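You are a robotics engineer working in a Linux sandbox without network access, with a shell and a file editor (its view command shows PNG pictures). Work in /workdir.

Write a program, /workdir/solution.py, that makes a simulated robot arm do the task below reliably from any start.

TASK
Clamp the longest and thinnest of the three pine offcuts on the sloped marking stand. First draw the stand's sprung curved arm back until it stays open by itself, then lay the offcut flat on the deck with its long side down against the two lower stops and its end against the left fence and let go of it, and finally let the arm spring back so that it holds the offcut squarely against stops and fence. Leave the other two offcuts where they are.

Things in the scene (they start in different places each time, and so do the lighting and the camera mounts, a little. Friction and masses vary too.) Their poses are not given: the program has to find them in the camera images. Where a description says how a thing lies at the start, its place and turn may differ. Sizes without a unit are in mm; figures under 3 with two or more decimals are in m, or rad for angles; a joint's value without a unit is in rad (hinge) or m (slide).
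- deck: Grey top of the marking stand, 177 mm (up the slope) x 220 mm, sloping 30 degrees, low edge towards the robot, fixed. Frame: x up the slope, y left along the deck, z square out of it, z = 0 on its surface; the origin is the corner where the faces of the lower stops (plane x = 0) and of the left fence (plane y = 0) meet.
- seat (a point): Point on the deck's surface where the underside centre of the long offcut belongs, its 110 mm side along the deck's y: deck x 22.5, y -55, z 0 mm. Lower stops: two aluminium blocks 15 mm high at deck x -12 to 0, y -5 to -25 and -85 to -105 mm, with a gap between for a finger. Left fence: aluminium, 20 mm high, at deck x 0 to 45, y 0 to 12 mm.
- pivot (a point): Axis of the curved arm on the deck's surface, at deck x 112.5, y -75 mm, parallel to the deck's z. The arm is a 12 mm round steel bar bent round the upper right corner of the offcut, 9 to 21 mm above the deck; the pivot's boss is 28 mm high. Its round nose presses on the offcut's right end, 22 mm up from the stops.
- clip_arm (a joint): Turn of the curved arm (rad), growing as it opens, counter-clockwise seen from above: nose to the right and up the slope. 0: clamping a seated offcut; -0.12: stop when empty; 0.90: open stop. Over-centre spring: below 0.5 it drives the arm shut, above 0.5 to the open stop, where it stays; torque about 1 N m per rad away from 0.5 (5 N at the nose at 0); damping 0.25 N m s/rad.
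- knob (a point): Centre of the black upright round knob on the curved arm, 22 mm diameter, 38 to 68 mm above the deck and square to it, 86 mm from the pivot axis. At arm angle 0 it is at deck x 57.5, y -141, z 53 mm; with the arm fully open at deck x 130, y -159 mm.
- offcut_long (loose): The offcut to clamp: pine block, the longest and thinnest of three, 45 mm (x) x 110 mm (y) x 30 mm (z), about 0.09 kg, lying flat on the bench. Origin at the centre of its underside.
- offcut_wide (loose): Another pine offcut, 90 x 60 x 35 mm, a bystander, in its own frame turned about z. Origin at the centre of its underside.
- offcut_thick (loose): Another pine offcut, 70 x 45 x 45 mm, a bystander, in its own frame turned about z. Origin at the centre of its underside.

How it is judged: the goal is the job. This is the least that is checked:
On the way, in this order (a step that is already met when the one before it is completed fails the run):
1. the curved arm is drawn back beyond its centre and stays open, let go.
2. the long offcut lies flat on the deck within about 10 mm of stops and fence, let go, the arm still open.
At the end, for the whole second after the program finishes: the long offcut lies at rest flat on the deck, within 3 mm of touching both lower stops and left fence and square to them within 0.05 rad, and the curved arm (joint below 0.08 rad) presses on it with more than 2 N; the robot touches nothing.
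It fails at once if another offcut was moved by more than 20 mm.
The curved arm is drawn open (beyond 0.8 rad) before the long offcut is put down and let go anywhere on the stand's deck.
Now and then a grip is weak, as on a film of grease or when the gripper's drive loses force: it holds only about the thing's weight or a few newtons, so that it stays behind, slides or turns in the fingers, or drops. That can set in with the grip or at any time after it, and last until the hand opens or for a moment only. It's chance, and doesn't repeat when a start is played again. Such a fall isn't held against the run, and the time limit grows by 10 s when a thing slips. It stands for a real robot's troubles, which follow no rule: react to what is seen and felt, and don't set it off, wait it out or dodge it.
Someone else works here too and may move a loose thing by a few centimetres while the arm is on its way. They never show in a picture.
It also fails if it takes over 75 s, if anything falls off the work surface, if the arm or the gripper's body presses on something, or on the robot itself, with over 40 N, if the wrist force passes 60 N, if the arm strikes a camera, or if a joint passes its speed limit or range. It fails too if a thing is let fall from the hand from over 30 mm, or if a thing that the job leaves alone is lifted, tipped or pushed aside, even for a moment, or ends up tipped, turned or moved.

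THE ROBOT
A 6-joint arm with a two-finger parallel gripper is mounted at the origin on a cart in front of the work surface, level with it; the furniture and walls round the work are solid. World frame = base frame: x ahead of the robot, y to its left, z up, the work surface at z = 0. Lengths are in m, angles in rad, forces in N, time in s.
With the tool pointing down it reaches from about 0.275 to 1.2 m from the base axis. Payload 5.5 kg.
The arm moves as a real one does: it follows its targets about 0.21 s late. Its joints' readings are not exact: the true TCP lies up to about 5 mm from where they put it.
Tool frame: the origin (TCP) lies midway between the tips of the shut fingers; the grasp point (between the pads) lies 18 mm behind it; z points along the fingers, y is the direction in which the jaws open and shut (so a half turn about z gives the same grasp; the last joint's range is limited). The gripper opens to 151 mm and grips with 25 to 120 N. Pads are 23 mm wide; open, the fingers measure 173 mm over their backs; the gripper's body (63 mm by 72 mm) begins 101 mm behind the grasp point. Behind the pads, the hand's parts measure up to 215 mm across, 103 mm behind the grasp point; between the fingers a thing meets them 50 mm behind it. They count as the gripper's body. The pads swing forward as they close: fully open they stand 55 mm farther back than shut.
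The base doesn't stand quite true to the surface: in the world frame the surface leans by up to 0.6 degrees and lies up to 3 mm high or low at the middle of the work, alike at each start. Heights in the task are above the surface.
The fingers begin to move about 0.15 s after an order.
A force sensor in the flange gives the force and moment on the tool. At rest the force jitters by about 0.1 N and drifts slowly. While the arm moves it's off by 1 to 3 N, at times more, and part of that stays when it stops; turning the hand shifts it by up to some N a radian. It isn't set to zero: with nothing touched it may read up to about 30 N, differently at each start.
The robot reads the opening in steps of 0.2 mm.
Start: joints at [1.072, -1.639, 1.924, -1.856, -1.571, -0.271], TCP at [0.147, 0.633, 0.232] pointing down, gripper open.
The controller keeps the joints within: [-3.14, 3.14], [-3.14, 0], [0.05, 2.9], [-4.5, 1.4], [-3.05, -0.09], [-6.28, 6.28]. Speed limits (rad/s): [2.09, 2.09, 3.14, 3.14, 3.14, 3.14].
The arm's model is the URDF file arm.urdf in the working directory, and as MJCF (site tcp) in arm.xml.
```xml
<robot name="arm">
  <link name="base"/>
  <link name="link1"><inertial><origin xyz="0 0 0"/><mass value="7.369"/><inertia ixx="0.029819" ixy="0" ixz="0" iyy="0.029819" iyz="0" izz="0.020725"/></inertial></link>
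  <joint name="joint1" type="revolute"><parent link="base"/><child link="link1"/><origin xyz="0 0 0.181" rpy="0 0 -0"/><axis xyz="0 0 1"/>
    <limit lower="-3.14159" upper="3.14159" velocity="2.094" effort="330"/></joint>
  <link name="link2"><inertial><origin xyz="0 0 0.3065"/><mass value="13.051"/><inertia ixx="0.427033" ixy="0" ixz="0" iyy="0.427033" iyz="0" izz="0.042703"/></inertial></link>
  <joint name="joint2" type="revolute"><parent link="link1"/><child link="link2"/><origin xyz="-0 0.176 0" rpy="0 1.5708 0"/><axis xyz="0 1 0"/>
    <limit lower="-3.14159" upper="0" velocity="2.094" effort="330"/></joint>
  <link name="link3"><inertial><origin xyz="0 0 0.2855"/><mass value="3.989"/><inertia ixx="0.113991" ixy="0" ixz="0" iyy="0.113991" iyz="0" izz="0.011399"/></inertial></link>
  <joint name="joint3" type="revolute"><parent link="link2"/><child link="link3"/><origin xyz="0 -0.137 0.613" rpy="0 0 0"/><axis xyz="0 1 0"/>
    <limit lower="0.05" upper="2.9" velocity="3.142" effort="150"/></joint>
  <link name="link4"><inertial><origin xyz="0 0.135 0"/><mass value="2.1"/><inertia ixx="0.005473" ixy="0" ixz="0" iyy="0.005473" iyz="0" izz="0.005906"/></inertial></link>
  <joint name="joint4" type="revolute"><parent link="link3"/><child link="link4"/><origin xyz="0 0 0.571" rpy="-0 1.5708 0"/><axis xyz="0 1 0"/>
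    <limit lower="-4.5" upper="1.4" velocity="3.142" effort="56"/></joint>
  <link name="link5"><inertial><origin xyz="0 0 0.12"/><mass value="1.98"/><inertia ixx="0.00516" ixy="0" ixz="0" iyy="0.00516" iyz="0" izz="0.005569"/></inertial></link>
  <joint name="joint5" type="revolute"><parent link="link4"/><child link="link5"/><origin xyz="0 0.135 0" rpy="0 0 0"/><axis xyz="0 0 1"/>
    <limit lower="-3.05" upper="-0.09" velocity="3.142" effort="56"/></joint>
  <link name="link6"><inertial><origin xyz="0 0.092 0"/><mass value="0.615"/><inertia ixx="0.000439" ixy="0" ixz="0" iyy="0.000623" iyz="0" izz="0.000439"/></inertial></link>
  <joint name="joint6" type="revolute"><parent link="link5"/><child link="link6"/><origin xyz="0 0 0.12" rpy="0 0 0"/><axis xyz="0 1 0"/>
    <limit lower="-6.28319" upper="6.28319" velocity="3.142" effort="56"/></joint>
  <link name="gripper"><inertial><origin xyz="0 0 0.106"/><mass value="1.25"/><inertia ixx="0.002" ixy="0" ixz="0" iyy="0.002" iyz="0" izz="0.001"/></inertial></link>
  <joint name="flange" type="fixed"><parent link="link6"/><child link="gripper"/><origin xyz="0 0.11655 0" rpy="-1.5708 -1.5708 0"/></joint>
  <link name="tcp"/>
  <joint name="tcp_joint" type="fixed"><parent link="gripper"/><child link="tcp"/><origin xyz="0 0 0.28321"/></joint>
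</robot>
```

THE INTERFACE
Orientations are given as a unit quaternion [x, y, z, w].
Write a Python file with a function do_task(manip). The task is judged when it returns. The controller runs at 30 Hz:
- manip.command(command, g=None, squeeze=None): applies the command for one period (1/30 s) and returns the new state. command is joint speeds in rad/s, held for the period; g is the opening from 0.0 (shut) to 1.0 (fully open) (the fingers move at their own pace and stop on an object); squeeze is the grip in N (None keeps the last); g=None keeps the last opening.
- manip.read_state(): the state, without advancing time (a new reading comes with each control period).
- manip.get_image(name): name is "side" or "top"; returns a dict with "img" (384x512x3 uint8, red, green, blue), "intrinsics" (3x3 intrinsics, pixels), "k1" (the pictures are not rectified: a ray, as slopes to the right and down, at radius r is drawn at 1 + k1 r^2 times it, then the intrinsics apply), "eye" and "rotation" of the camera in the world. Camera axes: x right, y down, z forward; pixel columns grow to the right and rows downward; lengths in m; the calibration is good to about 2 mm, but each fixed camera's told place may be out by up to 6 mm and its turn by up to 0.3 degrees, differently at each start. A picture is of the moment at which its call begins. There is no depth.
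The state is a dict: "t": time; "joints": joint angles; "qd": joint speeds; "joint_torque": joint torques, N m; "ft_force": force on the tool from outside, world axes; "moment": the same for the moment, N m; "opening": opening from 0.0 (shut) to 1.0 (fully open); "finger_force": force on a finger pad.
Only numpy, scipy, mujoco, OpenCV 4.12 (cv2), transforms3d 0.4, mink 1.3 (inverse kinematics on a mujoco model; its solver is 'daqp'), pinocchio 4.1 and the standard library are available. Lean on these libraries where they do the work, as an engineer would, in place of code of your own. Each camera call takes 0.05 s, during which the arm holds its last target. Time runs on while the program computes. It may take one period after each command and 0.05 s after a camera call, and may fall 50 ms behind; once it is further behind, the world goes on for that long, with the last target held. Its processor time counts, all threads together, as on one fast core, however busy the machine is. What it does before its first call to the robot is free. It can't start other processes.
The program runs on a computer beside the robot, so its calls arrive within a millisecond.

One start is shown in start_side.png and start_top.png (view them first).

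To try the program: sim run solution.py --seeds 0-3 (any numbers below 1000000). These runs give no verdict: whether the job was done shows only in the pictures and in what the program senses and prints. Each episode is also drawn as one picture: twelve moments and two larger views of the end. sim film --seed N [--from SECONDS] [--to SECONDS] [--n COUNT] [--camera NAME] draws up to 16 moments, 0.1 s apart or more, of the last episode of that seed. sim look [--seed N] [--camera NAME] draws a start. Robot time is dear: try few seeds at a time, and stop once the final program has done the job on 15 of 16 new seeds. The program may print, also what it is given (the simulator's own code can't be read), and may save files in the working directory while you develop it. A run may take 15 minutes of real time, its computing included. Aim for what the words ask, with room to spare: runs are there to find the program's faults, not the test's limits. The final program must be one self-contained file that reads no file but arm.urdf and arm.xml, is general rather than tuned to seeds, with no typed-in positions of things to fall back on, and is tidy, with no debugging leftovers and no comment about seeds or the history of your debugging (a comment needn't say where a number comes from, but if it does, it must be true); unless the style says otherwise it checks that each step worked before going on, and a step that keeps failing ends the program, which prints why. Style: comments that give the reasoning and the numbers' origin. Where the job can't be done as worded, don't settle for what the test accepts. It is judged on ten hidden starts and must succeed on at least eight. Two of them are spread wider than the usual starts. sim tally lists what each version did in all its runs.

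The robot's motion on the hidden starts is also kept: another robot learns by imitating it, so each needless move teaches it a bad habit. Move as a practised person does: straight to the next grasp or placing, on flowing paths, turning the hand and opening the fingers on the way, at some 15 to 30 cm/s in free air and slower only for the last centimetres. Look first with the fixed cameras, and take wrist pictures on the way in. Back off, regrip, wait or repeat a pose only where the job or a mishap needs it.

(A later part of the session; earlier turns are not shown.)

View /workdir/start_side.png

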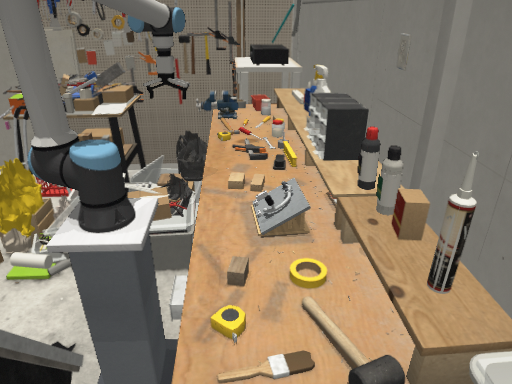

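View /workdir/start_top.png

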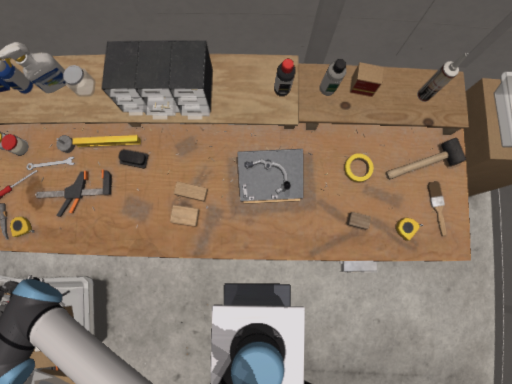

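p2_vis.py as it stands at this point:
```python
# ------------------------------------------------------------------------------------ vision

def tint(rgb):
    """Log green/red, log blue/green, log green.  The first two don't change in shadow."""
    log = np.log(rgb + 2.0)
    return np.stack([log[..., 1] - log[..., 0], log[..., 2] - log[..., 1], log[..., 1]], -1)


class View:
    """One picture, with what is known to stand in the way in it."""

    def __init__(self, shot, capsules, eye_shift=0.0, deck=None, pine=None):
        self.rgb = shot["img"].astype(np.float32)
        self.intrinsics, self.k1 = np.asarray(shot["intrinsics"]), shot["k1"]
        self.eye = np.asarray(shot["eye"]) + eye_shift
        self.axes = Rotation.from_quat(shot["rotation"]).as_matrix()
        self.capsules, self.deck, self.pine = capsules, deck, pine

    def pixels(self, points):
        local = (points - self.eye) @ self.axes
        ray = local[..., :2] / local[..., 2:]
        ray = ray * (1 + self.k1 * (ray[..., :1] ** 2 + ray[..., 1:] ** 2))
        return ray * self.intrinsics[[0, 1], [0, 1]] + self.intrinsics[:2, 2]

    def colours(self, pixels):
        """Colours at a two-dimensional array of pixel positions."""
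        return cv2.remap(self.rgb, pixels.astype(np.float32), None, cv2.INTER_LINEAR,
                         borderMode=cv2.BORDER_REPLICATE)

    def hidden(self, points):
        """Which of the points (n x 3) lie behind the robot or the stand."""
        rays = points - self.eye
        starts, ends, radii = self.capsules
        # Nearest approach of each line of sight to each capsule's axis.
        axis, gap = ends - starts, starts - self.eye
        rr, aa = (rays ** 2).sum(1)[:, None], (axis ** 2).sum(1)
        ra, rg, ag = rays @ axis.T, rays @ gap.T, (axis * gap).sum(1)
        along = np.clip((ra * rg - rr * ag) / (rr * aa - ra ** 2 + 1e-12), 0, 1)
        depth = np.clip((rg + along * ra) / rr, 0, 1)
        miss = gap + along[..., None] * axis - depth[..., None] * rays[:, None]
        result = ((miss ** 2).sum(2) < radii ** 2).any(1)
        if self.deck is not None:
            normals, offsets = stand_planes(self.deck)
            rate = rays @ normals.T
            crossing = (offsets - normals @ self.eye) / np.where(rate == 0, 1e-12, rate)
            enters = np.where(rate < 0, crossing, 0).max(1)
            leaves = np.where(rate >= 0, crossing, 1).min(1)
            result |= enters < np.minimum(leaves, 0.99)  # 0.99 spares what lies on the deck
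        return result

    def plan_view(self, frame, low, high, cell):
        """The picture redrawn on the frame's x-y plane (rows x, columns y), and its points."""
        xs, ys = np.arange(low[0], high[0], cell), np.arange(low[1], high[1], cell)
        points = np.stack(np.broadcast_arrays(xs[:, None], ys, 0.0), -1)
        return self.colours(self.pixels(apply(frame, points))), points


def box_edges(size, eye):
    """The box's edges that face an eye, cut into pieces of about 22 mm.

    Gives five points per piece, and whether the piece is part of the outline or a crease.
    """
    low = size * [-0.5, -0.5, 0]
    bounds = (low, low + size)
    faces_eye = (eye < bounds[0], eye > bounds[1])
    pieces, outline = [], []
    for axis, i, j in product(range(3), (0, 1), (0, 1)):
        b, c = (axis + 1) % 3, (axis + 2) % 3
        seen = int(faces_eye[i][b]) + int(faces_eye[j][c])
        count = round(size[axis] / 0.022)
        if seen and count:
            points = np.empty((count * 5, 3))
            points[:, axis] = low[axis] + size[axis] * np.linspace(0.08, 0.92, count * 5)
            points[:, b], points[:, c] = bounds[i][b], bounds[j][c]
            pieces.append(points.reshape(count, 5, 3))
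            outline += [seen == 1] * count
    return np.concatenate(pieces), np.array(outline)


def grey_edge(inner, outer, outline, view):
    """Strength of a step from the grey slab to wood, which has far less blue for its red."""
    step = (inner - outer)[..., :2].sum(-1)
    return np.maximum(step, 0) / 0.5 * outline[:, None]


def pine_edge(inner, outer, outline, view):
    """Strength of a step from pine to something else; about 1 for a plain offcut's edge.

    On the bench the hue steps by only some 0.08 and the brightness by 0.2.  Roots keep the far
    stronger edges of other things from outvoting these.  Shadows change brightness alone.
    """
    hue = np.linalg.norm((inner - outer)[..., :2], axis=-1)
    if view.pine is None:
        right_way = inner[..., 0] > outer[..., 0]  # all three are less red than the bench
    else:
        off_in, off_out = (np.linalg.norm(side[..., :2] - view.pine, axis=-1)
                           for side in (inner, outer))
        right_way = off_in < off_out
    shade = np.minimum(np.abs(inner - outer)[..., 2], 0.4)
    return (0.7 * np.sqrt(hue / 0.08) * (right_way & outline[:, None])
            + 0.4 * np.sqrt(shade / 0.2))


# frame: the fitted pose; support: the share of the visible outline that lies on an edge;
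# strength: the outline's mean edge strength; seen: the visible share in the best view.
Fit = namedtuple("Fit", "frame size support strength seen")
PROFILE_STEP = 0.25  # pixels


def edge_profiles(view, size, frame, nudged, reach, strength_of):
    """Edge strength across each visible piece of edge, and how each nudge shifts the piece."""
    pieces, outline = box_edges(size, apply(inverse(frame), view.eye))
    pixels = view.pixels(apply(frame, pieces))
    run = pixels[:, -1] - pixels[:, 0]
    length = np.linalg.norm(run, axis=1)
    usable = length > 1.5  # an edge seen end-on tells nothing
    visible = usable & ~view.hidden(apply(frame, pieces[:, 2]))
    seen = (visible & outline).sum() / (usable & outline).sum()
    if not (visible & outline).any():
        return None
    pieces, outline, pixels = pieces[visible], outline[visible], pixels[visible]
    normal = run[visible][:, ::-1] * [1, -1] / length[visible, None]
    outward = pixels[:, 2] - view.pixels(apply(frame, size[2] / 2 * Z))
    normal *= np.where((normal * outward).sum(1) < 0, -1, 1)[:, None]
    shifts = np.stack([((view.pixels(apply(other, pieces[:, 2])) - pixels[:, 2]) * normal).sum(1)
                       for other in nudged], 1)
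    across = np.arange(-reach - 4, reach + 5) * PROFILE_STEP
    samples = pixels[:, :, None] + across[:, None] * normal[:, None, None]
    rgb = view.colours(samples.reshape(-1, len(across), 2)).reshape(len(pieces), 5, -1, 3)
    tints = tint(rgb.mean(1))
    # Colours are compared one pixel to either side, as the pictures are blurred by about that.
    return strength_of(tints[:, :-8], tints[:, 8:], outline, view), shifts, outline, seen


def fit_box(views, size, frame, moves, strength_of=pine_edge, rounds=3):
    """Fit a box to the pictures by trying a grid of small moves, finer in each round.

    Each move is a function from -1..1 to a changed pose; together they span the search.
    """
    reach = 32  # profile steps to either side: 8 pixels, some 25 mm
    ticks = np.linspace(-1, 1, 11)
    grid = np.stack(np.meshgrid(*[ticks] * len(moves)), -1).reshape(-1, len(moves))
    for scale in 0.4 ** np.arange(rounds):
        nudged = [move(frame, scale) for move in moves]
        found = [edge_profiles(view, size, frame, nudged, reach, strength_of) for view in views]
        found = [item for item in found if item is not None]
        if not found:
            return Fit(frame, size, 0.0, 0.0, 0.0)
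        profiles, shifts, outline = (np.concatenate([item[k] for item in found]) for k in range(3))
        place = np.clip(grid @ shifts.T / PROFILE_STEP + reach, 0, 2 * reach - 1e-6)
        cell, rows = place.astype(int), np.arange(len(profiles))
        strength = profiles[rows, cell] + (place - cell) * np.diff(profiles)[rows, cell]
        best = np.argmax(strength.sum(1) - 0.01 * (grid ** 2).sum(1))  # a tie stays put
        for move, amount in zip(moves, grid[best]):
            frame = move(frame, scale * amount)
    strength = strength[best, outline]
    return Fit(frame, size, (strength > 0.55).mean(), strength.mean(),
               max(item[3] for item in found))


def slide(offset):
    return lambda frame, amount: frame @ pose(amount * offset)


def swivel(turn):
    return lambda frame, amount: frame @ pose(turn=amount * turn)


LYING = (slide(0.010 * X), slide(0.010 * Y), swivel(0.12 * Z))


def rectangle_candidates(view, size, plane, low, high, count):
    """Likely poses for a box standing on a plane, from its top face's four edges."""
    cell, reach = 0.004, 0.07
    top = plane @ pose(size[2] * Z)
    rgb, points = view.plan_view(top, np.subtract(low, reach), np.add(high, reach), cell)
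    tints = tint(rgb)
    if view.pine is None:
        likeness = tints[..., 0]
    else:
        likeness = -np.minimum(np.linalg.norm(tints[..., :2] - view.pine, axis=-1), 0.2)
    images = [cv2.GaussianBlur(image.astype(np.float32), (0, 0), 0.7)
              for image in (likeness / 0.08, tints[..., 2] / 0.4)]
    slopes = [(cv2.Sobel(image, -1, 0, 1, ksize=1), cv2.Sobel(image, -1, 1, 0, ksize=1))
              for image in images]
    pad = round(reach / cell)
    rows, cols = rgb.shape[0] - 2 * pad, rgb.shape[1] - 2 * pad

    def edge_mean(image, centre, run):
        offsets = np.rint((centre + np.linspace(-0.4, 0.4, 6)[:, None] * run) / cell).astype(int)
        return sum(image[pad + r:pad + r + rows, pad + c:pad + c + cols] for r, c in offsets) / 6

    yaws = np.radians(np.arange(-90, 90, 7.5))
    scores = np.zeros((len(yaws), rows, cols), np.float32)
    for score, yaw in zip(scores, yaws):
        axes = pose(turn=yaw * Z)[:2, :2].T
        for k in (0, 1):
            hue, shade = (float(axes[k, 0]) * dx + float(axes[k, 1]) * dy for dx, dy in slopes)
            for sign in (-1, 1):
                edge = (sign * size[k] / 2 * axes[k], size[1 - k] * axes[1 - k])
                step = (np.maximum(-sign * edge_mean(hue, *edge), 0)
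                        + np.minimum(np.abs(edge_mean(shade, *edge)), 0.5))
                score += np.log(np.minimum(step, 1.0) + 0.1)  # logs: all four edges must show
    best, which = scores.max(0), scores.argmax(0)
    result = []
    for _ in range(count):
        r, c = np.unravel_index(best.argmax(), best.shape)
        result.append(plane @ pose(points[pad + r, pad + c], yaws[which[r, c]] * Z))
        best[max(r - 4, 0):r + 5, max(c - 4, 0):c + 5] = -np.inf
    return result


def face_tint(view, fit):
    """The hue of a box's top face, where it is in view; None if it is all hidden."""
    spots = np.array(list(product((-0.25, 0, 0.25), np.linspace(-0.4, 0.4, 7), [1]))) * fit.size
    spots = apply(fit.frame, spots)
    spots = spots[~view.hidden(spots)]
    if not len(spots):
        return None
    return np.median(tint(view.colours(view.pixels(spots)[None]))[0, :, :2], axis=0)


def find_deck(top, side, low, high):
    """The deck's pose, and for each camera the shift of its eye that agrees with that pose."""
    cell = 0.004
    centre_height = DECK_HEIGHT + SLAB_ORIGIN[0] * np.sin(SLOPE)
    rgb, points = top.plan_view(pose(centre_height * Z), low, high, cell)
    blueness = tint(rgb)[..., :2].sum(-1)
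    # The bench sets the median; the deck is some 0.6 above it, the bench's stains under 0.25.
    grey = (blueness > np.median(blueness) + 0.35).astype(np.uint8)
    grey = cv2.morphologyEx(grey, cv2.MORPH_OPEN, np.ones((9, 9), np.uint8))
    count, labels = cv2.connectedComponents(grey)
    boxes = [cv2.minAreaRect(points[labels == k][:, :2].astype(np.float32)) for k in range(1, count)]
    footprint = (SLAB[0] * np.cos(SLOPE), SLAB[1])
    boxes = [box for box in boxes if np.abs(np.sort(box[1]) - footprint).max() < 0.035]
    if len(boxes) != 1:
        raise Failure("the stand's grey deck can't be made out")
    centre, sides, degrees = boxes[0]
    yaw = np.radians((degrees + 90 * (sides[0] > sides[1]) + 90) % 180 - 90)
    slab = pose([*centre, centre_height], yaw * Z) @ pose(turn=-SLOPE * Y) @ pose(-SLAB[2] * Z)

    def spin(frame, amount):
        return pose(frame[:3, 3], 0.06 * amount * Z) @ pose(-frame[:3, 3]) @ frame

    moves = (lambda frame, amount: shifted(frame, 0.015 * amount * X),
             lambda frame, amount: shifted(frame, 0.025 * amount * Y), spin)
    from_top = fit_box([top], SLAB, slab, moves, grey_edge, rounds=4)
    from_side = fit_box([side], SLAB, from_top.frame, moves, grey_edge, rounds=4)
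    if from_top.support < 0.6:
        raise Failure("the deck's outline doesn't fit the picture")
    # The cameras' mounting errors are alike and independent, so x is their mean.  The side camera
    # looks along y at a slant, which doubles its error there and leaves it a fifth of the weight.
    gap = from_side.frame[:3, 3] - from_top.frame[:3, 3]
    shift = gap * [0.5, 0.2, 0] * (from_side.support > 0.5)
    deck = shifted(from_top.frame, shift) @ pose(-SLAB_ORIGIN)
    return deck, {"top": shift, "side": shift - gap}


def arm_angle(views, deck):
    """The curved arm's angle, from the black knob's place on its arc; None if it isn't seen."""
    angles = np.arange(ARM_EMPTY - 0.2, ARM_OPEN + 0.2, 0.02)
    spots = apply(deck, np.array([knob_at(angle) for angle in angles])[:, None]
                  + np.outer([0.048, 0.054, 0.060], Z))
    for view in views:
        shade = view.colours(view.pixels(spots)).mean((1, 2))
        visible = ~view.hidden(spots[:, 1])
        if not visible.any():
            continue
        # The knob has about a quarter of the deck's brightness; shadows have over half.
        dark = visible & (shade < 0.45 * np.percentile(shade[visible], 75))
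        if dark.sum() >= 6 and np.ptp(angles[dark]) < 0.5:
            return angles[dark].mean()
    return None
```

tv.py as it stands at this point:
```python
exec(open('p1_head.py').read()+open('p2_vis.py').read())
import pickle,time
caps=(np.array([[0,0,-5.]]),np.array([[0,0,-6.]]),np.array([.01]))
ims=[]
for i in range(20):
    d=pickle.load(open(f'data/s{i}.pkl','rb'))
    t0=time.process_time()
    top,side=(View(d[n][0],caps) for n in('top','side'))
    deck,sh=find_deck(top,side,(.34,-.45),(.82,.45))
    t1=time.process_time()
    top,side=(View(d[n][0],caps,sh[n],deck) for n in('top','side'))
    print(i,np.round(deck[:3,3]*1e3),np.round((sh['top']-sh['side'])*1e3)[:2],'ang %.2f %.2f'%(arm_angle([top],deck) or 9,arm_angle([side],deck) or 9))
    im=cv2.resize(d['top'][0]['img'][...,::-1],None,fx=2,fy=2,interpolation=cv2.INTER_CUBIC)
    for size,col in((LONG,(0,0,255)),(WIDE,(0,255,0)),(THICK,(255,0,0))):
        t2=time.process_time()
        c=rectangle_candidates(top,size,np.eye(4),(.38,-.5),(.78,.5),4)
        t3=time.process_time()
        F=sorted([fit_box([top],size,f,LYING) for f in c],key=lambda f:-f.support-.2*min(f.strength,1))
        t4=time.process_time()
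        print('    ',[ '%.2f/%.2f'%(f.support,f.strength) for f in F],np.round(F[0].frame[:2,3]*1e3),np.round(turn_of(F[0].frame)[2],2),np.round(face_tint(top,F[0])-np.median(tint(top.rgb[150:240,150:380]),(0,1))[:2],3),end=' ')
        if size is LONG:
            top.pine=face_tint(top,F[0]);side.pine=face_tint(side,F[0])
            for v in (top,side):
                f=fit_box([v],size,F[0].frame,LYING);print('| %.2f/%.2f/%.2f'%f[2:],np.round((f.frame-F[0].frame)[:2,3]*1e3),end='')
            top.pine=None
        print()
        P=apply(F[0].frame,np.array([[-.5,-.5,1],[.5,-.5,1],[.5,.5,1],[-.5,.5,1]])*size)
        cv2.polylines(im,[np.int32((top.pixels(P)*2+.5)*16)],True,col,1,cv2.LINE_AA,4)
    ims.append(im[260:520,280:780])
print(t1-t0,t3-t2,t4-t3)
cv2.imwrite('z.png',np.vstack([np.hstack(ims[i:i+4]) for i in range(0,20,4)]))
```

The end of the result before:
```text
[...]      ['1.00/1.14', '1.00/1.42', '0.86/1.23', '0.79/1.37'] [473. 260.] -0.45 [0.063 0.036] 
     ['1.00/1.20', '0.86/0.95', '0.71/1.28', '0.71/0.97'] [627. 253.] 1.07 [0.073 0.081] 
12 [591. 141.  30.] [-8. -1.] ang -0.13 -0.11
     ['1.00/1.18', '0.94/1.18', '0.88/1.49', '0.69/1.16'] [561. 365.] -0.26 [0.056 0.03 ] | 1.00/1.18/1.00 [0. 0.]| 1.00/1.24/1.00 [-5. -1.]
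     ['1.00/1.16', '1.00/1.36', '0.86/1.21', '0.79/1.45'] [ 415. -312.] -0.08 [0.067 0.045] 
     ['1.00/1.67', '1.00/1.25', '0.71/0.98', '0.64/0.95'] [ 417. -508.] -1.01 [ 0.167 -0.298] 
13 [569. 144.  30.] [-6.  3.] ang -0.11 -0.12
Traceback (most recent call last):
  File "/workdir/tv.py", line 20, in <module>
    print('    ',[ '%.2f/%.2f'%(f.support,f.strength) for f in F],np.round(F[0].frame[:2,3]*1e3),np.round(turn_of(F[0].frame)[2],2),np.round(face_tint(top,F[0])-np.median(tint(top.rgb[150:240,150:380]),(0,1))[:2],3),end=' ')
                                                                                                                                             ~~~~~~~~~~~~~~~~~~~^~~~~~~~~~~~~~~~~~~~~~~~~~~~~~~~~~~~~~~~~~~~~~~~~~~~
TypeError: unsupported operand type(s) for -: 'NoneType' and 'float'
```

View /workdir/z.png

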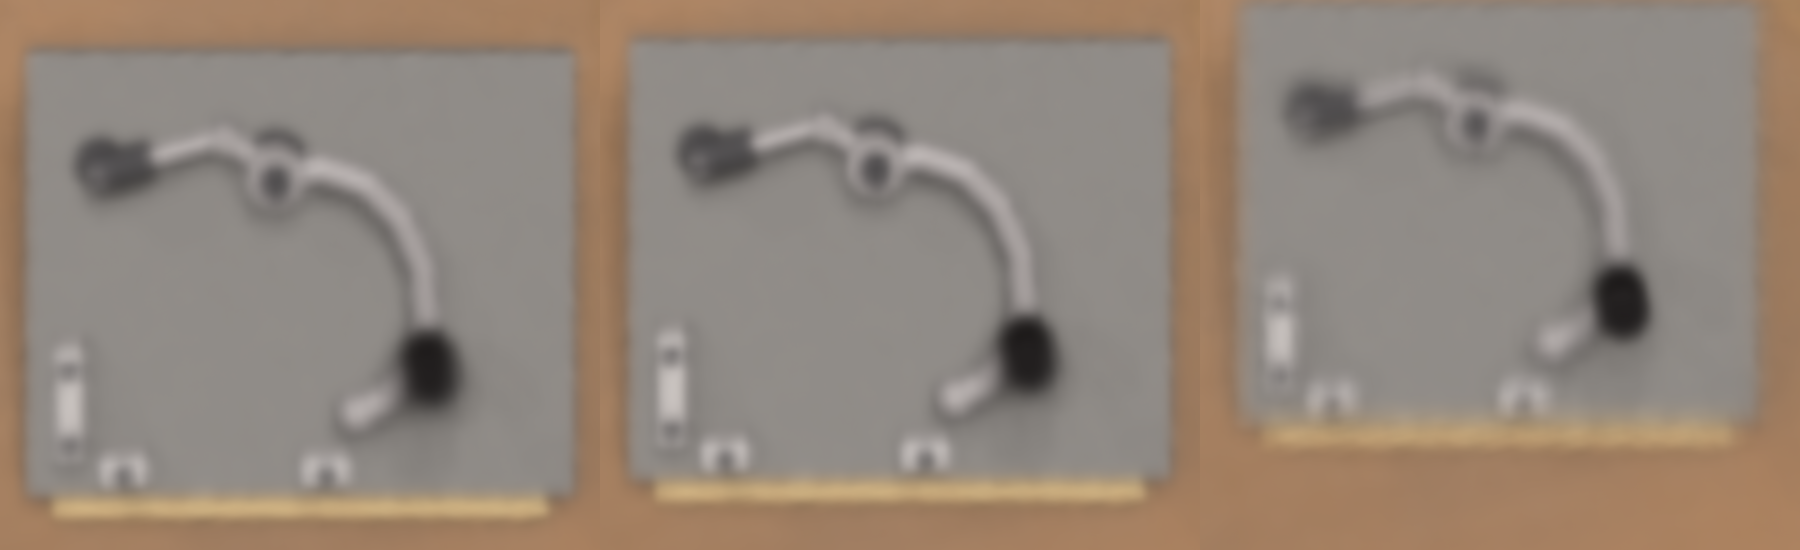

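```bash
cd /workdir; python3 - <<'E'
s=open('p2_vis.py').read()
s=s.replace('''    On the bench the hue steps by only some 0.08 and the brightness by 0.2.  Roots keep the far
    stronger edges of other things from outvoting these.  Shadows change brightness alone.
''','''    On the bench the hue steps by only some 0.06 and the brightness by 0.2; grain makes steps of
    0.015 and 0.04.  Roots keep the far stronger edges of other things from outvoting these.
''')
s=s.replace('''    shade = np.minimum(np.abs(inner - outer)[..., 2], 0.4)
    return (0.7 * np.sqrt(hue / 0.08) * (right_way & outline[:, None])
            + 0.4 * np.sqrt(shade / 0.2))
''','''    shade = np.abs(inner - outer)[..., 2]
    return (0.7 * np.sqrt(np.maximum(hue - 0.015, 0) / 0.045) * (right_way & outline[:, None])
            + 0.4 * np.sqrt(np.clip(shade - 0.04, 0, 0.4) / 0.16))
''')
s=s.replace('''    if view.pine is None:
        likeness = tints[..., 0]
    else:
        likeness = -np.minimum(np.linalg.norm(tints[..., :2] - view.pine, axis=-1), 0.2)
''','''    if view.pine is None:
        # In pictures the offcuts' hues lie 0.05 to 0.11 and 0.02 to 0.09 above the bench's.
        likeness = tints[..., 0]
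        excess = tints[..., :2] - np.median(tints[::3, ::3, :2], axis=(0, 1))
        woody = (np.abs(excess - [0.085, 0.05]) < [0.06, 0.07]).all(-1)
    else:
        likeness = -np.minimum(np.linalg.norm(tints[..., :2] - view.pine, axis=-1), 0.2)
        woody = likeness > -0.07
    woody = cv2.blur(woody.astype(np.float32), (3, 3))
''')
s=s.replace('''        for k in (0, 1):
            hue, shade''','''        score += 4 * np.log(np.minimum(edge_mean(woody, 0, size[1] * axes[1]), 0.8) + 0.05)
        for k in (0, 1):
            hue, shade''')
s=s.replace("(strength > 0.55)","(strength > 0.5)")
open('p2_vis.py','w').write(s)
s=open('tv.py').read()
s=s.replace("key=lambda f:-f.support-.2*min(f.strength,1)","key=lambda f:-f.support").replace("(.78,.5),4)","(.78,.5),3)")
s=s.replace("top.pine=face_tint(top,F[0]);side.pine=face_tint(side,F[0])","top.pine=face_tint(top,F[0]);side.pine=face_tint(side,F[0])")
open('tv.py','w').write(s)
E
OMP_NUM_THREADS=1 python3 tv.py
```

View /workdir/z.png

```text
0 [584.   6.  30.] [-6. -2.] ang -0.11 -0.10
     ['1.00/1.35', '0.69/0.84', '0.53/0.67'] [543. 339.] 0.52 [0.051 0.023] | 1.00/1.35/1.00 [0. 0.]| 1.00/1.45/1.00 [-1.  7.]
     ['1.00/1.44', '0.50/0.58', '0.50/0.72'] [425. 329.] -0.37 [0.065 0.039] 
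     ['1.00/1.28', '0.80/1.07', '0.60/0.70'] [ 454. -319.] -0.07 [0.072 0.085] 
1 [555.  86.  30.] [  7. -15.] ang -0.12 -0.12
     ['0.88/1.19', '0.50/0.66', '0.47/0.53'] [450. 388.] 0.31 [0.058 0.031] | 1.00/1.28/1.00 [0. 0.]| 1.00/1.50/1.00 [-1.  4.]
     ['1.00/1.23', '0.57/0.81', '0.57/0.60'] [ 425. -278.] -0.29 [0.07  0.046] 
     ['1.00/1.54', '0.80/1.06', '0.50/0.68'] [602. 275.] 0.65 [0.08  0.091] 
2 [460. 131.  30.] [-4.  8.] ang -0.10 -0.08
     ['1.00/1.17', '0.56/0.60', '0.56/0.81'] [674. 197.] -1.01 [0.05  0.023] | 1.00/1.17/1.00 [0. 0.]| 1.00/1.24/1.00 [-2.  4.]
     ['1.00/1.18', '0.86/0.79', '0.71/0.84'] [ 487. -310.] -0.56 [0.064 0.038] 
     ['1.00/1.27', '0.80/0.95', '0.50/0.58'] [468. 291.] 0.89 [0.074 0.084] 
3 [463. -88.  30.] [ 2. -1.] ang -0.14 -0.13
     ['0.94/1.02', '0.71/1.05', '0.56/0.69'] [ 525. -446.] -0.44 [0.05  0.021] | 0.94/1.02/1.00 [0. 0.]| 1.00/1.17/1.00 [-0.  5.]
     ['1.00/1.11', '0.50/0.78', '0.43/0.65'] [675. 237.] -0.31 [0.063 0.036] 
     ['1.00/1.37', '0.85/0.79', '0.79/0.75'] [429. 283.] 1.26 [0.07  0.078] 
4 [565.  57.  30.] [ 3. -5.] ang -0.12 -0.11
     ['1.00/1.24', '0.56/0.61', '0.50/0.66'] [567. 305.] -0.7 [0.056 0.026] | 1.00/1.24/1.00 [0. 0.]| 1.00/1.43/1.00 [-1.  8.]
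     ['1.00/1.32', '0.64/0.79', '0.57/0.86'] [ 455. -305.] -0.08 [0.097 0.042] 
     ['1.00/1.34', '0.70/0.63', '0.70/0.68'] [680. 270.] 0.17 [0.073 0.087] 
5 [533.  13.  30.] [-2.  7.] ang -0.13 -0.11
     ['0.94/1.06', '0.62/0.86', '0.47/0.63'] [661. 180.] -0.83 [0.057 0.03 ] | 0.94/1.06/1.00 [0. 0.]| 1.00/1.36/0.56 [-1.  6.]
     ['1.00/1.39', '0.86/0.98', '0.50/0.69'] [457. 262.] -0.36 [0.103 0.045] 
     ['1.00/1.37', '0.80/0.73', '0.60/0.60'] [ 479. -325.] 0.74 [0.081 0.093] 
6 [595.  43.  30.] [4. 9.] ang -0.12 -0.14
     ['1.00/1.07', '0.79/0.89', '0.44/0.50'] [550. 189.] -0.3 [0.055 0.032] | 1.00/1.07/1.00 [0. 0.]| 1.00/1.34/1.00 [0. 4.]
     ['1.00/1.18', '0.57/0.73', '0.57/0.77'] [ 475. -341.] -0.19 [0.07  0.045] 
     ['1.00/1.23', '0.80/0.86', '0.60/0.59'] [472. 261.] 1.07 [0.071 0.088] 
7 [430.  97.  30.] [-7.  3.] ang -0.13 -0.09
     ['0.56/0.84', '0.56/0.67', '0.44/0.69'] [674. 303.] -0.45 [0.064 0.037] | 0.56/0.86/1.00 [0. 0.]| 0.81/1.22/1.00 [-5.  3.]
     ['1.00/1.35', '0.71/0.93', '0.50/0.72'] [676. 291.] -0.48 [0.061 0.035] 
     ['1.00/1.48', '0.55/0.77', '0.50/0.74'] [450. 267.] 0.26 [0.073 0.082] 
8 [472. 107.  30.] [ 2. -8.] ang -0.11 -0.13
     ['1.00/1.07', '0.81/1.06', '0.75/0.88'] [532. 244.] -0.3 [0.059 0.023] | 1.00/1.07/1.00 [0. 0.]| 0.88/1.24/0.50 [-1. -2.]
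     ['1.00/1.32', '0.50/0.75', '0.43/0.53'] [ 455. -371.] -0.74 [0.109 0.036] 
     ['1.00/1.44', '0.70/0.63', '0.50/0.47'] [440. 301.] 0.65 [0.071 0.082] 
9 [544. 117.  30.] [-13.   2.] ang -0.12 -0.13
     ['0.94/1.23', '0.56/0.75', '0.50/0.67'] [540. 406.] 0.97 [0.055 0.027] | 1.00/1.30/1.00 [-2.  1.]| 1.00/1.29/1.00 [-3.  7.]
     ['1.00/1.39', '0.50/0.64', '0.43/0.65'] [602. 288.] -0.61 [0.071 0.045] 
     ['1.00/1.44', '0.82/1.04', '0.70/0.71'] [ 464. -339.] 0.63 [0.075 0.087] 
10 [593.  -9.  30.] [-2.  8.] ang -0.11 -0.13
     ['0.94/1.09', '0.56/0.57', '0.50/0.66'] [631. 261.] 0.29 [0.047 0.02 ] | 0.94/1.09/1.00 [0. 0.]| 1.00/1.22/1.00 [1. 7.]
     ['1.00/1.16', '0.71/0.61', '0.43/0.60'] [ 469. -334.] -0.68 [0.063 0.035] 
     ['1.00/1.20', '0.80/0.86', '0.50/0.63'] [432. 241.] 1.25 [0.067 0.074] 
11 [542.  -5.  30.] [9. 9.] ang -0.11 -0.13
     ['1.00/1.07', '0.88/0.86', '0.40/0.47'] [ 477. -344.] -0.61 [0.05  0.021] | 1.00/1.07/1.00 [0. 0.]| 1.00/1.04/1.00 [-1.  1.]
     ['1.00/1.29', '0.57/0.69', '0.43/0.59'] [473. 260.] -0.45 [0.063 0.036] 
     ['1.00/1.34', '0.80/0.83', '0.40/0.58'] [629. 252.] 1.09 [0.073 0.081] 
12 [591. 141.  30.] [-8. -1.] ang -0.13 -0.11
     ['1.00/1.36', '0.50/0.65', '0.47/0.55'] [561. 365.] -0.26 [0.056 0.03 ] | 1.00/1.36/1.00 [0. 0.]| 1.00/1.44/1.00 [-5. -0.]
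     ['1.00/1.32', '0.57/0.80', '0.50/0.78'] [ 414. -312.] -0.08 [0.068 0.048] 
     ['0.90/1.44', '0.82/1.04', '0.80/1.06'] [653. 293.] 0.34 [0.075 0.089] 
13 [569. 144.  30.] [-6.  3.] ang -0.11 -0.12
     ['0.94/1.06', '0.75/0.87', '0.50/0.58'] [560. 300.] -0.63 [0.052 0.025] | 0.94/1.06/1.00 [0. 0.]| 1.00/1.42/1.00 [-1.  6.]
     ['1.00/1.15', '0.57/0.71', '0.43/0.42'] [667. 262.] -0.2 [0.068 0.044] 
     ['1.00/1.22', '0.80/1.01', '0.80/0.80'] [ 447. -368.] 0.52 [0.072 0.084] 
14 [441.  96.  30.] [ -3. -13.] ang -0.12 -0.14
     ['0.94/1.03', '0.69/0.95', '0.56/0.63'] [665. 176.] -0.07 [0.046 0.019] | 0.94/1.03/1.00 [0. 0.]| 0.93/0.98/0.88 [ 1. -2.]
     ['1.00/1.22', '0.64/0.84', '0.57/0.54'] [ 478. -278.] -0.34 [0.061 0.034] 
     ['1.00/1.47', '0.80/0.75', '0.50/0.64'] [445. 288.] 0.66 [0.069 0.079] 
15 [523.  14.  30.] [-1. -5.] ang -0.11 -0.09
     ['1.00/1.05', '0.62/0.77', '0.60/0.62'] [670. 199.] -0.52 [0.052 0.027] | 1.00/1.05/1.00 [0. 0.]| 0.91/1.13/0.69 [-3. -0.]
     ['1.00/1.28', '0.50/0.58', '0.50/0.62'] [460. 255.] 0.08 [0.086 0.037] 
     ['1.00/1.19', '0.80/0.89', '0.60/0.59'] [ 437. -347.] 0.82 [0.068 0.081] 
16 [445.  11.  30.] [3. 0.] ang -0.13 -0.11
     ['1.00/1.32', '0.75/1.09', '0.53/0.73'] [416. 263.] 0.51 [0.052 0.023] | 1.00/1.32/1.00 [0. 0.]| 1.00/1.64/1.00 [-1.  2.]
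     ['1.00/1.36', '0.57/0.77', '0.43/0.71'] [ 411. -309.] -0.13 [0.069 0.039] 
     ['1.00/1.53', '0.80/1.05', '0.80/0.98'] [606. 303.] 1.19 [0.069 0.084] 
17 [507. 134.  30.] [  0. -10.] ang -0.12 -0.13
     ['1.00/1.08', '0.50/0.57', '0.50/0.60'] [ 429. -293.] 0.13 [0.05  0.022] | 1.00/1.08/1.00 [0. 0.]| 1.00/1.13/1.00 [2. 2.]
     ['1.00/1.38', '0.71/0.79', '0.64/0.62'] [423. 279.] -0.16 [0.063 0.035] 
     ['1.00/1.23', '0.80/0.92', '0.70/0.75'] [636. 245.] 0.05 [0.071 0.076] 
18 [550. 112.  30.] [-3.  8.] ang -0.11 -0.11
     ['1.00/0.93', '0.69/1.13', '0.40/0.49'] [ 508. -236.] -0.06 [0.057 0.031] | 1.00/0.93/1.00 [0. 0.]| 1.00/1.22/1.00 [-2. -5.]
     ['1.00/1.21', '0.43/0.72', '0.36/0.77'] [509. 265.] -0.17 [0.069 0.048] 
     ['1.00/1.61', '0.80/0.71', '0.50/0.48'] [620. 302.] -0.06 [0.078 0.088] 
19 [552.  13.  30.] [-4. -8.] ang -0.12 -0.10
     ['1.00/0.99', '0.69/0.98', '0.44/0.59'] [521. 293.] -0.03 [0.049 0.025] | 1.00/0.99/1.00 [0. 0.]| 1.00/1.19/1.00 [1. 4.]
     ['1.00/1.18', '0.50/0.68', '0.43/0.62'] [ 486. -317.] -0.25 [0.065 0.039] 
     ['1.00/1.44', '0.60/0.67', '0.50/0.53'] [620. 331.] 0.92 [0.067 0.08 ] 
0.05845654700000047 0.10033238299999958 0.03376290900000001
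```

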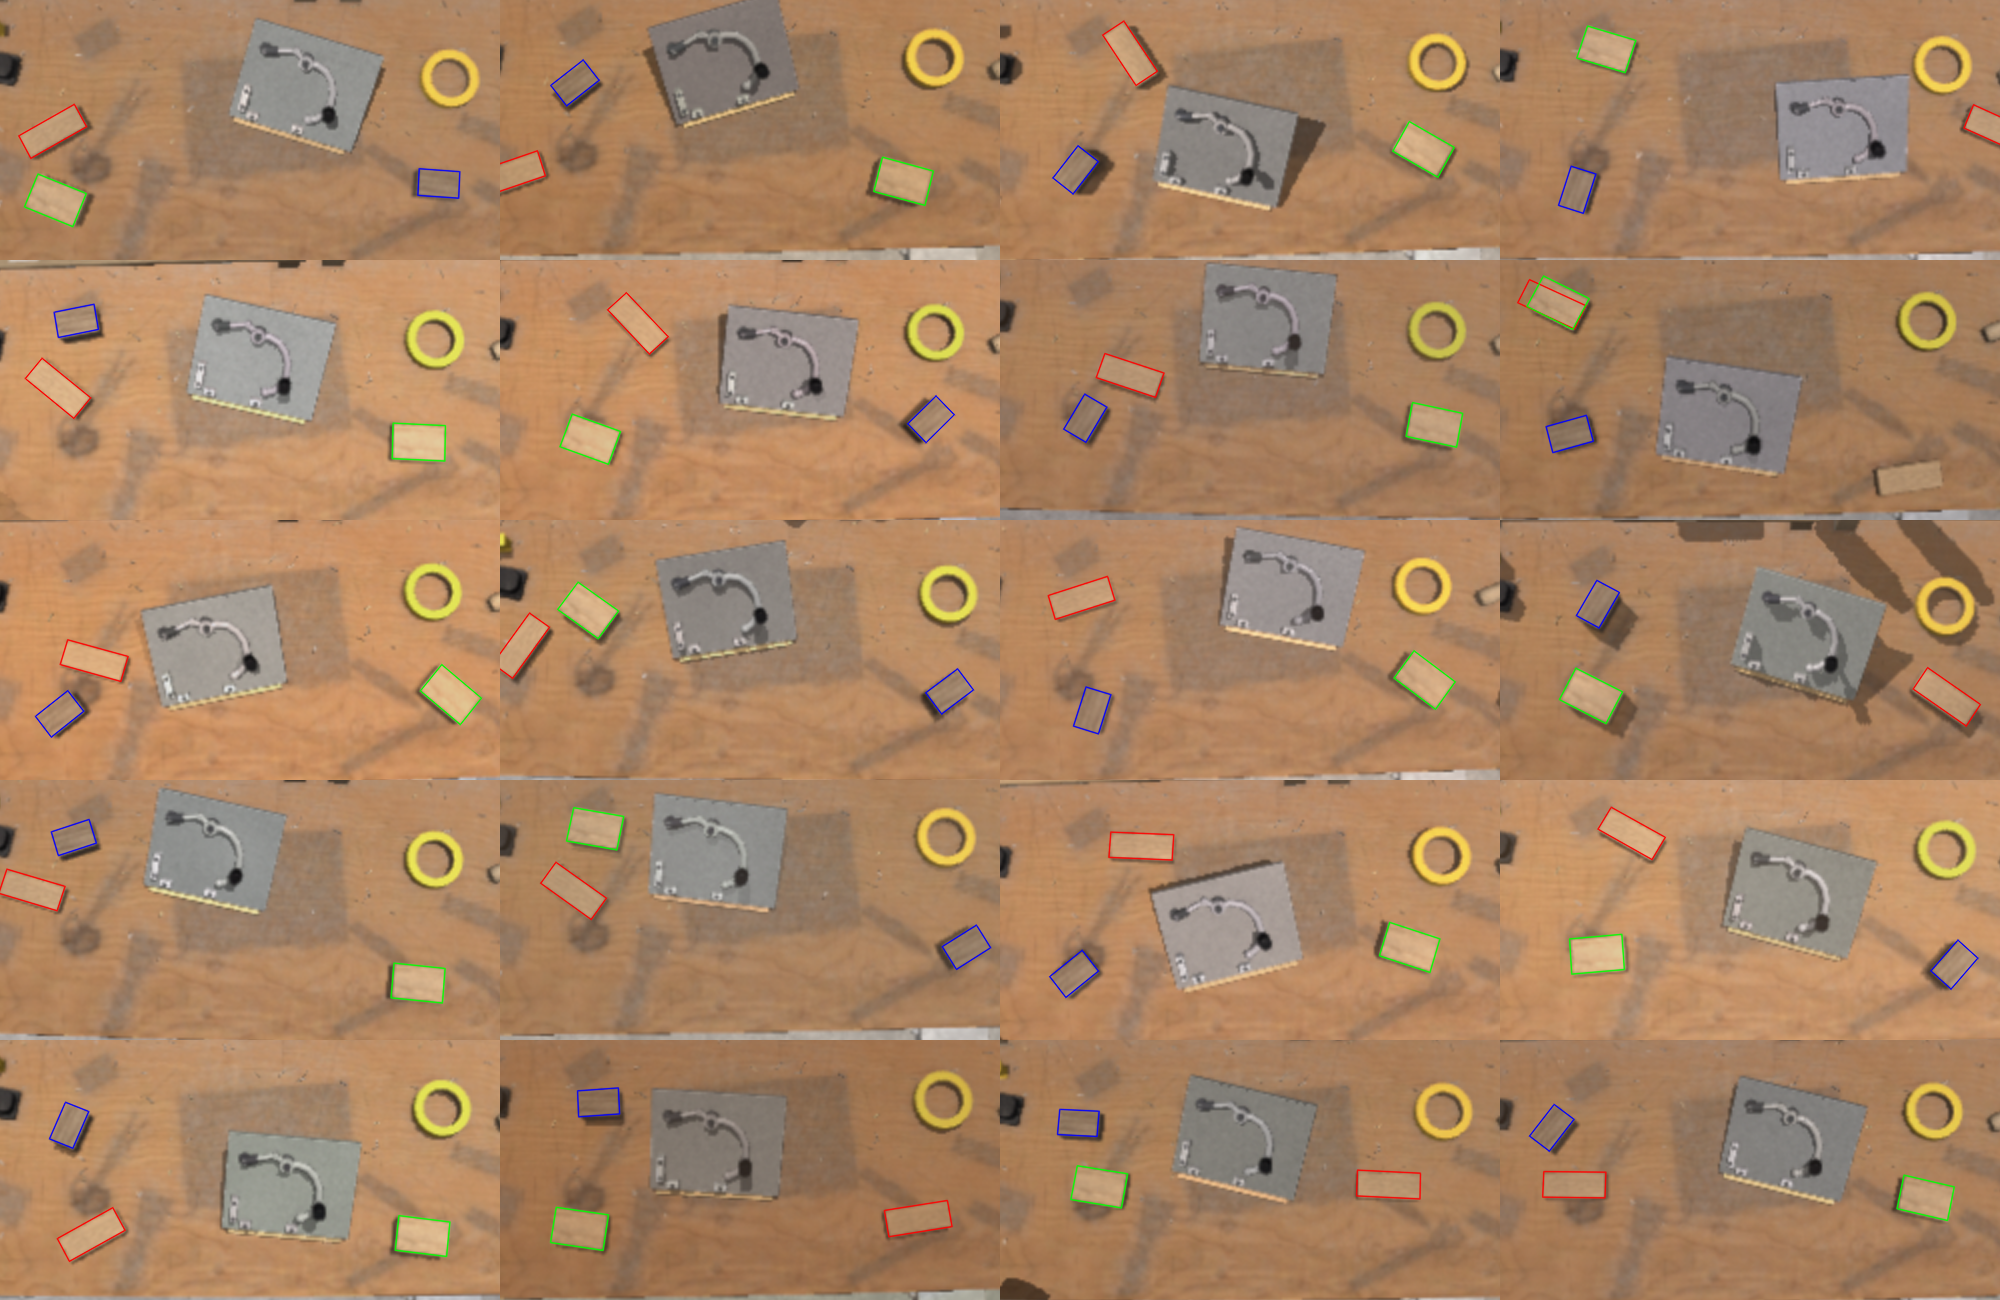

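```bash
cd /workdir; cat > p3_arm.py <<'E'
# ------------------------------------------------------------------------------------ motion

FULL_OPENING = 0.151
FREE, NEAR, CLOSE = 0.27, 0.15, 0.07  # speeds in free air, near things, and for the last stretch
TURN_RATE = 1.2

# width: the jaws' opening on arrival; blend: how far from this point the corner is rounded.
Waypoint = namedtuple("Waypoint", "frame speed width blend", defaults=(0.0,))


def setback(width):
    """How far the pads stand behind their shut place; 80 mm links give the stated 55 mm."""
    return 0.080 - np.sqrt(0.080 ** 2 - (width / 2) ** 2)


def trace(start, waypoints):
    """A pose and a jaw width for each period along a polyline with rounded corners."""
    points = [start, *waypoints]
    unturn = inverse(start.frame)
    corners = [np.r_[p.frame[:3, 3], turn_of(unturn @ p.frame), p.width, p.speed] for p in points]
    u = np.linspace(0, 1, 12)[:, None]
    path = [corners[0]]
    for k in range(1, len(points)):
        here, before = corners[k], np.r_[corners[k - 1][:7], corners[k][7]]
        path.append(np.r_[path[-1][:7], here[7]])
        if k + 1 < len(points) and points[k].blend:
            ends = []
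            for other, shared in ((before, points[k - 1].blend), (corners[k + 1], points[k + 1].blend)):
                length = np.linalg.norm(other[:3] - here[:3])
                share = points[k].blend / max(length, points[k].blend + shared)
                ends.append(here + share * (other - here))
            ends[1][7] = corners[k + 1][7]
            path += list((1 - u) ** 2 * ends[0] + 2 * u * (1 - u) * here + u ** 2 * ends[1])
        else:
            path.append(here)
    path = np.array(path)
    step = np.diff(path, axis=0)
    clock = np.r_[0, np.cumsum(np.maximum(np.linalg.norm(step[:, :3], axis=1) / path[1:, 7],
                                          np.linalg.norm(step[:, 3:6], axis=1) / TURN_RATE) + 1e-6)]
    times = np.linspace(0, clock[-1], int(clock[-1] / DT) + 2)[1:]
    samples = np.stack([np.interp(times, clock, column) for column in path.T[:7]], 1)
    facing = shifted(start.frame, -start.frame[:3, 3])
    return [(shifted(facing @ pose(turn=row[3:6]), row[:3]), row[6]) for row in samples]


class Robot:
    """Streams planned tool poses to the arm.

    The joint targets pass through a short window filter, so speeds change gently and a plan can
    be extended or replaced in mid-flight without a halt.
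    """

    WINDOW = np.hanning(12)[1:-1] / np.hanning(12).sum()
    SPEED_LIMIT = 0.7 * np.array([2.09, 2.09, 3.14, 3.14, 3.14, 3.14])

    def __init__(self, manip):
        self.model = mujoco.MjModel.from_xml_path("arm.xml")
        self.data = mujoco.MjData(self.model)
        self.manip = manip
        self.state = manip.read_state()
        self.target = np.array(self.state["joints"])
        self.plan = deque()
        self.squeeze = None
        self.restart(self.tool(), FULL_OPENING)

    def forward(self, joints):
        self.data.qpos[:] = joints
        mujoco.mj_kinematics(self.model, self.data)
        frame = pose(self.data.site_xpos[0])
        frame[:3, :3] = self.data.site_xmat[0].reshape(3, 3)
        return frame

    def solve(self, frame, joints):
        """Inverse kinematics by Newton steps from a nearby solution."""
        jacobian = np.zeros((6, 6))
        for _ in range(3):
            now = self.forward(joints)
            mujoco.mj_comPos(self.model, self.data)
            mujoco.mj_jacSite(self.model, self.data, jacobian[:3], jacobian[3:], 0)
            error = np.r_[frame[:3, 3] - now[:3, 3], turn_of(frame @ inverse(now))]
            joints = joints + np.linalg.solve(jacobian.T @ jacobian + 1e-5 * np.eye(6),
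                                              jacobian.T @ error)
        return np.clip(joints, *self.model.jnt_range.T)

    def tool(self):
        return self.forward(self.state["joints"])

    def force(self):
        return np.array(self.state["ft_force"])

    def gap(self):
        return self.state["opening"] * FULL_OPENING

    def capsules(self):
        """Rough capsules round the links and fingers, for telling what they hide."""
        tool = self.tool()
        origin, axes = self.data.xpos[1:], self.data.xmat[1:].reshape(-1, 3, 3)
        parts = [(origin[1], origin[1] + 0.613 * axes[1][:, 2], 0.075),
                 (origin[2], origin[3], 0.060), (origin[3], origin[4], 0.055),
                 (origin[4], origin[5], 0.055), (origin[5], origin[6], 0.055),
                 (origin[6], apply(tool, -0.130 * Z), 0.045)]
        half, back = self.gap() / 2, setback(self.gap())
        for side in (-1, 1):
            tip, knuckle, root = apply(tool, np.array([[0, side * (half + 0.004), -back - 0.008],
                                                       [0, side * (half + 0.016), -back - 0.066],
                                                       [0, side * 0.020, -0.135]]))
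            parts += [(tip, knuckle, 0.016), (knuckle, root, 0.022)]
        return tuple(np.array(column) for column in zip(*parts))

    def restart(self, frame, width):
        """Drop the plan and the filter's memory, and aim at this pose at once."""
        self.plan.clear()
        self.aim, self.width = frame, width
        self.history = deque([np.r_[self.solve(frame, self.target), width]] * len(self.WINDOW),
                             maxlen=len(self.WINDOW))

    def go(self, *waypoints):
        """Replace the plan by a path from the present aim."""
        self.plan = deque(trace(Waypoint(self.aim, 0, self.width), waypoints))

    def step(self):
        """Run one control period."""
        if self.plan:
            self.aim, self.width = self.plan.popleft()
        self.history.append(np.r_[self.solve(self.aim, self.history[-1][:6]), self.width])
        wanted = self.WINDOW @ np.array(self.history)
        speeds = (wanted[:6] - self.target) / DT
        speeds /= max(1.0, np.abs(speeds / self.SPEED_LIMIT).max())
        self.target = self.target + speeds * DT
        self.state = self.manip.command(speeds, g=float(np.clip(wanted[6] / FULL_OPENING, 0, 1)),
                                        squeeze=self.squeeze)

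    def run(self, *waypoints):
        """Send a whole path.  The arm is still some 0.4 s from its end on return."""
        self.go(*waypoints)
        while self.plan:
            self.step()

    def catch_up(self, within):
        """Step until the tool is this near to the end of the plan."""
        for _ in range(len(self.plan) + 30):
            if not self.plan and np.linalg.norm(self.tool()[:3, 3] - self.aim[:3, 3]) < within:
                return
            self.step()


E
cat > probe.py <<'E'
def hand_at(frame, near):
    options = [frame @ pose(turn=np.pi * d / np.sqrt(2)) for d in (X + Y, X - Y)]
    return min(options, key=lambda o: np.linalg.norm(turn_of(inverse(near) @ o)))
def do_task(manip):
    r=Robot(manip)
    shots={n:manip.get_image(n) for n in('top','side')}
    deck,sh=find_deck(*(View(shots[n],r.capsules()) for n in shots),(.34,-.45),(.82,.45))
    top=View(shots['top'],r.capsules(),sh['top'],deck)
    F=max((fit_box([top],LONG,f,LYING) for f in rectangle_candidates(top,LONG,np.eye(4),(.33,-.55),(.78,.55),3)),key=lambda f:f.support)
    manip.note('deck',deck);manip.note('sh',sh);manip.note('long',F.frame)
    def K(a,z): return hand_at(deck@pose(knob_at(a)+z*Z,(np.radians(-39.8)+a)*Z),r.aim)
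    r.squeeze=40
    r.run(Waypoint(K(-.12,.115),FREE,.055,.035),Waypoint(K(-.12,.045),.1,.055))
    manip.note('arc')
    A=np.linspace(-.12,.82,12)[1:]
    r.run(*[Waypoint(K(a,.045),.09,w) for a,w in zip(A,np.interp(A,[-.12,.3,.7,.82],[.055,.032,.032,.055]))])
    manip.note('leave')
    G=hand_at(F.frame@pose(.007*Z),r.aim)
    r.go(Waypoint(K(.82,.115),NEAR,.058,.035),Waypoint(shifted(G,.12*Z),FREE,.08,.06),Waypoint(shifted(G,.04*Z),NEAR,.08),Waypoint(G,CLOSE,.08))
    k=0
    while r.plan:
        r.step();k+=1
        if k%10==0: manip.get_image('top' if k%20 else 'side')
    r.catch_up(.008);manip.note('close')
    r.restart(r.aim,0)
    for _ in range(30): r.step()
    manip.note('lift')
    P=lambda z:hand_at(deck@pose(SEAT+[.008,-.008,z+.007]),r.aim)
    r.run(Waypoint(shifted(G,.11*Z),NEAR,0,.05),Waypoint(P(.06),.22,0,.03),Waypoint(P(.035),.1,0))
    manip.note('pre');manip.get_image('top');manip.get_image('side')
    r.run(Waypoint(P(.010),CLOSE,0));r.catch_up(.001);manip.get_image('top');manip.get_image('side')
    for d,n in((-Z,'z'),(-X,'x'),(Y,'y')):
        manip.note(n);f0=r.force();w=deck[:3,:3]@d
        for i in range(70):
            r.restart(shifted(r.aim,w*.01*DT),0);r.step()
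            if (r.force()-f0)@w<-4: break
        manip.note('hit');r.restart(shifted(r.tool(),-w*.0005),0)
        for i in range(15): r.step()
    manip.note('open');r.restart(r.aim,.065)
    for i in range(15): r.step()
    r.run(Waypoint(r.aim@pose(-.09*Z),NEAR,.065,.04),Waypoint(K(.9,.115),NEAR,.055,.035));manip.get_image('top');manip.get_image('side')
    r.run(Waypoint(K(.9,.045),.1,.055));manip.get_image('top');manip.note('arc2')
    A=np.linspace(.9,.08,12)[1:]
    r.run(*[Waypoint(K(a,.045),.09,w) for a,w in zip(A,np.interp(A,[.08,.2,.5,.9],[.055,.032,.032,.055]))])
    r.run(Waypoint(K(.08,.15),NEAR,.055));r.catch_up(.002);manip.get_image('top');manip.get_image('side')
E
cat > wrap.py <<'E'

import pickle as _p, time as _time
_do=do_task
class _M:
    def __init__(s,m): s.m=m;s.log=[];s.shots=[];s.notes=[];s.st=m.read_state()
    def read_state(s): return s.m.read_state()
    def command(s,c,g=None,squeeze=None):
        s.st=s.m.command(c,g=g,squeeze=squeeze);s.log.append((np.array(c),g,s.st));return s.st
    def get_image(s,n):
        st=s.m.read_state();d=s.m.get_image(n);s.shots.append((n,st,d));return d
    def note(s,k,v=None): s.notes.append((s.st['t'],k,v))
def do_task(manip):
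    global NOTE
    m=_M(manip);NOTE=m.note
    try: _do(m)
    finally:
        f='%.6f'%m.shots[0][2]['eye'][0];print('FILE',f)
        _p.dump((m.log,m.shots,m.notes),open('/workdir/logs/%s.pkl'%f,'wb'))
E
cat > go.sh <<'E'
#!/bin/bash
# usage: go.sh program seeds
sim run $1 --seeds $2 > run.log 2>&1
python3 - <<'P'
import re,os
t=open('run.log').read()
for b in re.split(r'(?=^seed \d+:)',t,flags=re.M):
    s=re.match(r'seed (\d+)',b);f=re.search(r'FILE (\S+)',b)
    if s and f: os.rename(f'logs/{f[1]}.pkl',f'logs/s{s[1]}.pkl')
print(re.sub(r' *FILE.*\n','',t))
P
E
chmod +x go.sh; mkdir -p logs; cat p1_head.py p2_vis.py p3_arm.py probe.py wrap.py > dev.py; ./go.sh dev.py 0; python3 -c "import matplotlib; print(matplotlib.__version__)"
```

```text
seed 0: ran (24.54 s, 0.17 s of it while the program computed)
  peaks (forces smoothed over 0.04 s; joint_speed as a share of its limit): {'wrist_N': 55.22, 'joint_speed': 0.39}
  printed:
seed 0 drawn, picture: /workdir/pics/film_23_0.png
1 run

Traceback (most recent call last):
  File "<string>", line 1, in <module>
    import matplotlib; print(matplotlib.__version__)
    ^^^^^^^^^^^^^^^^^
ModuleNotFoundError: No module named 'matplotlib'
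```

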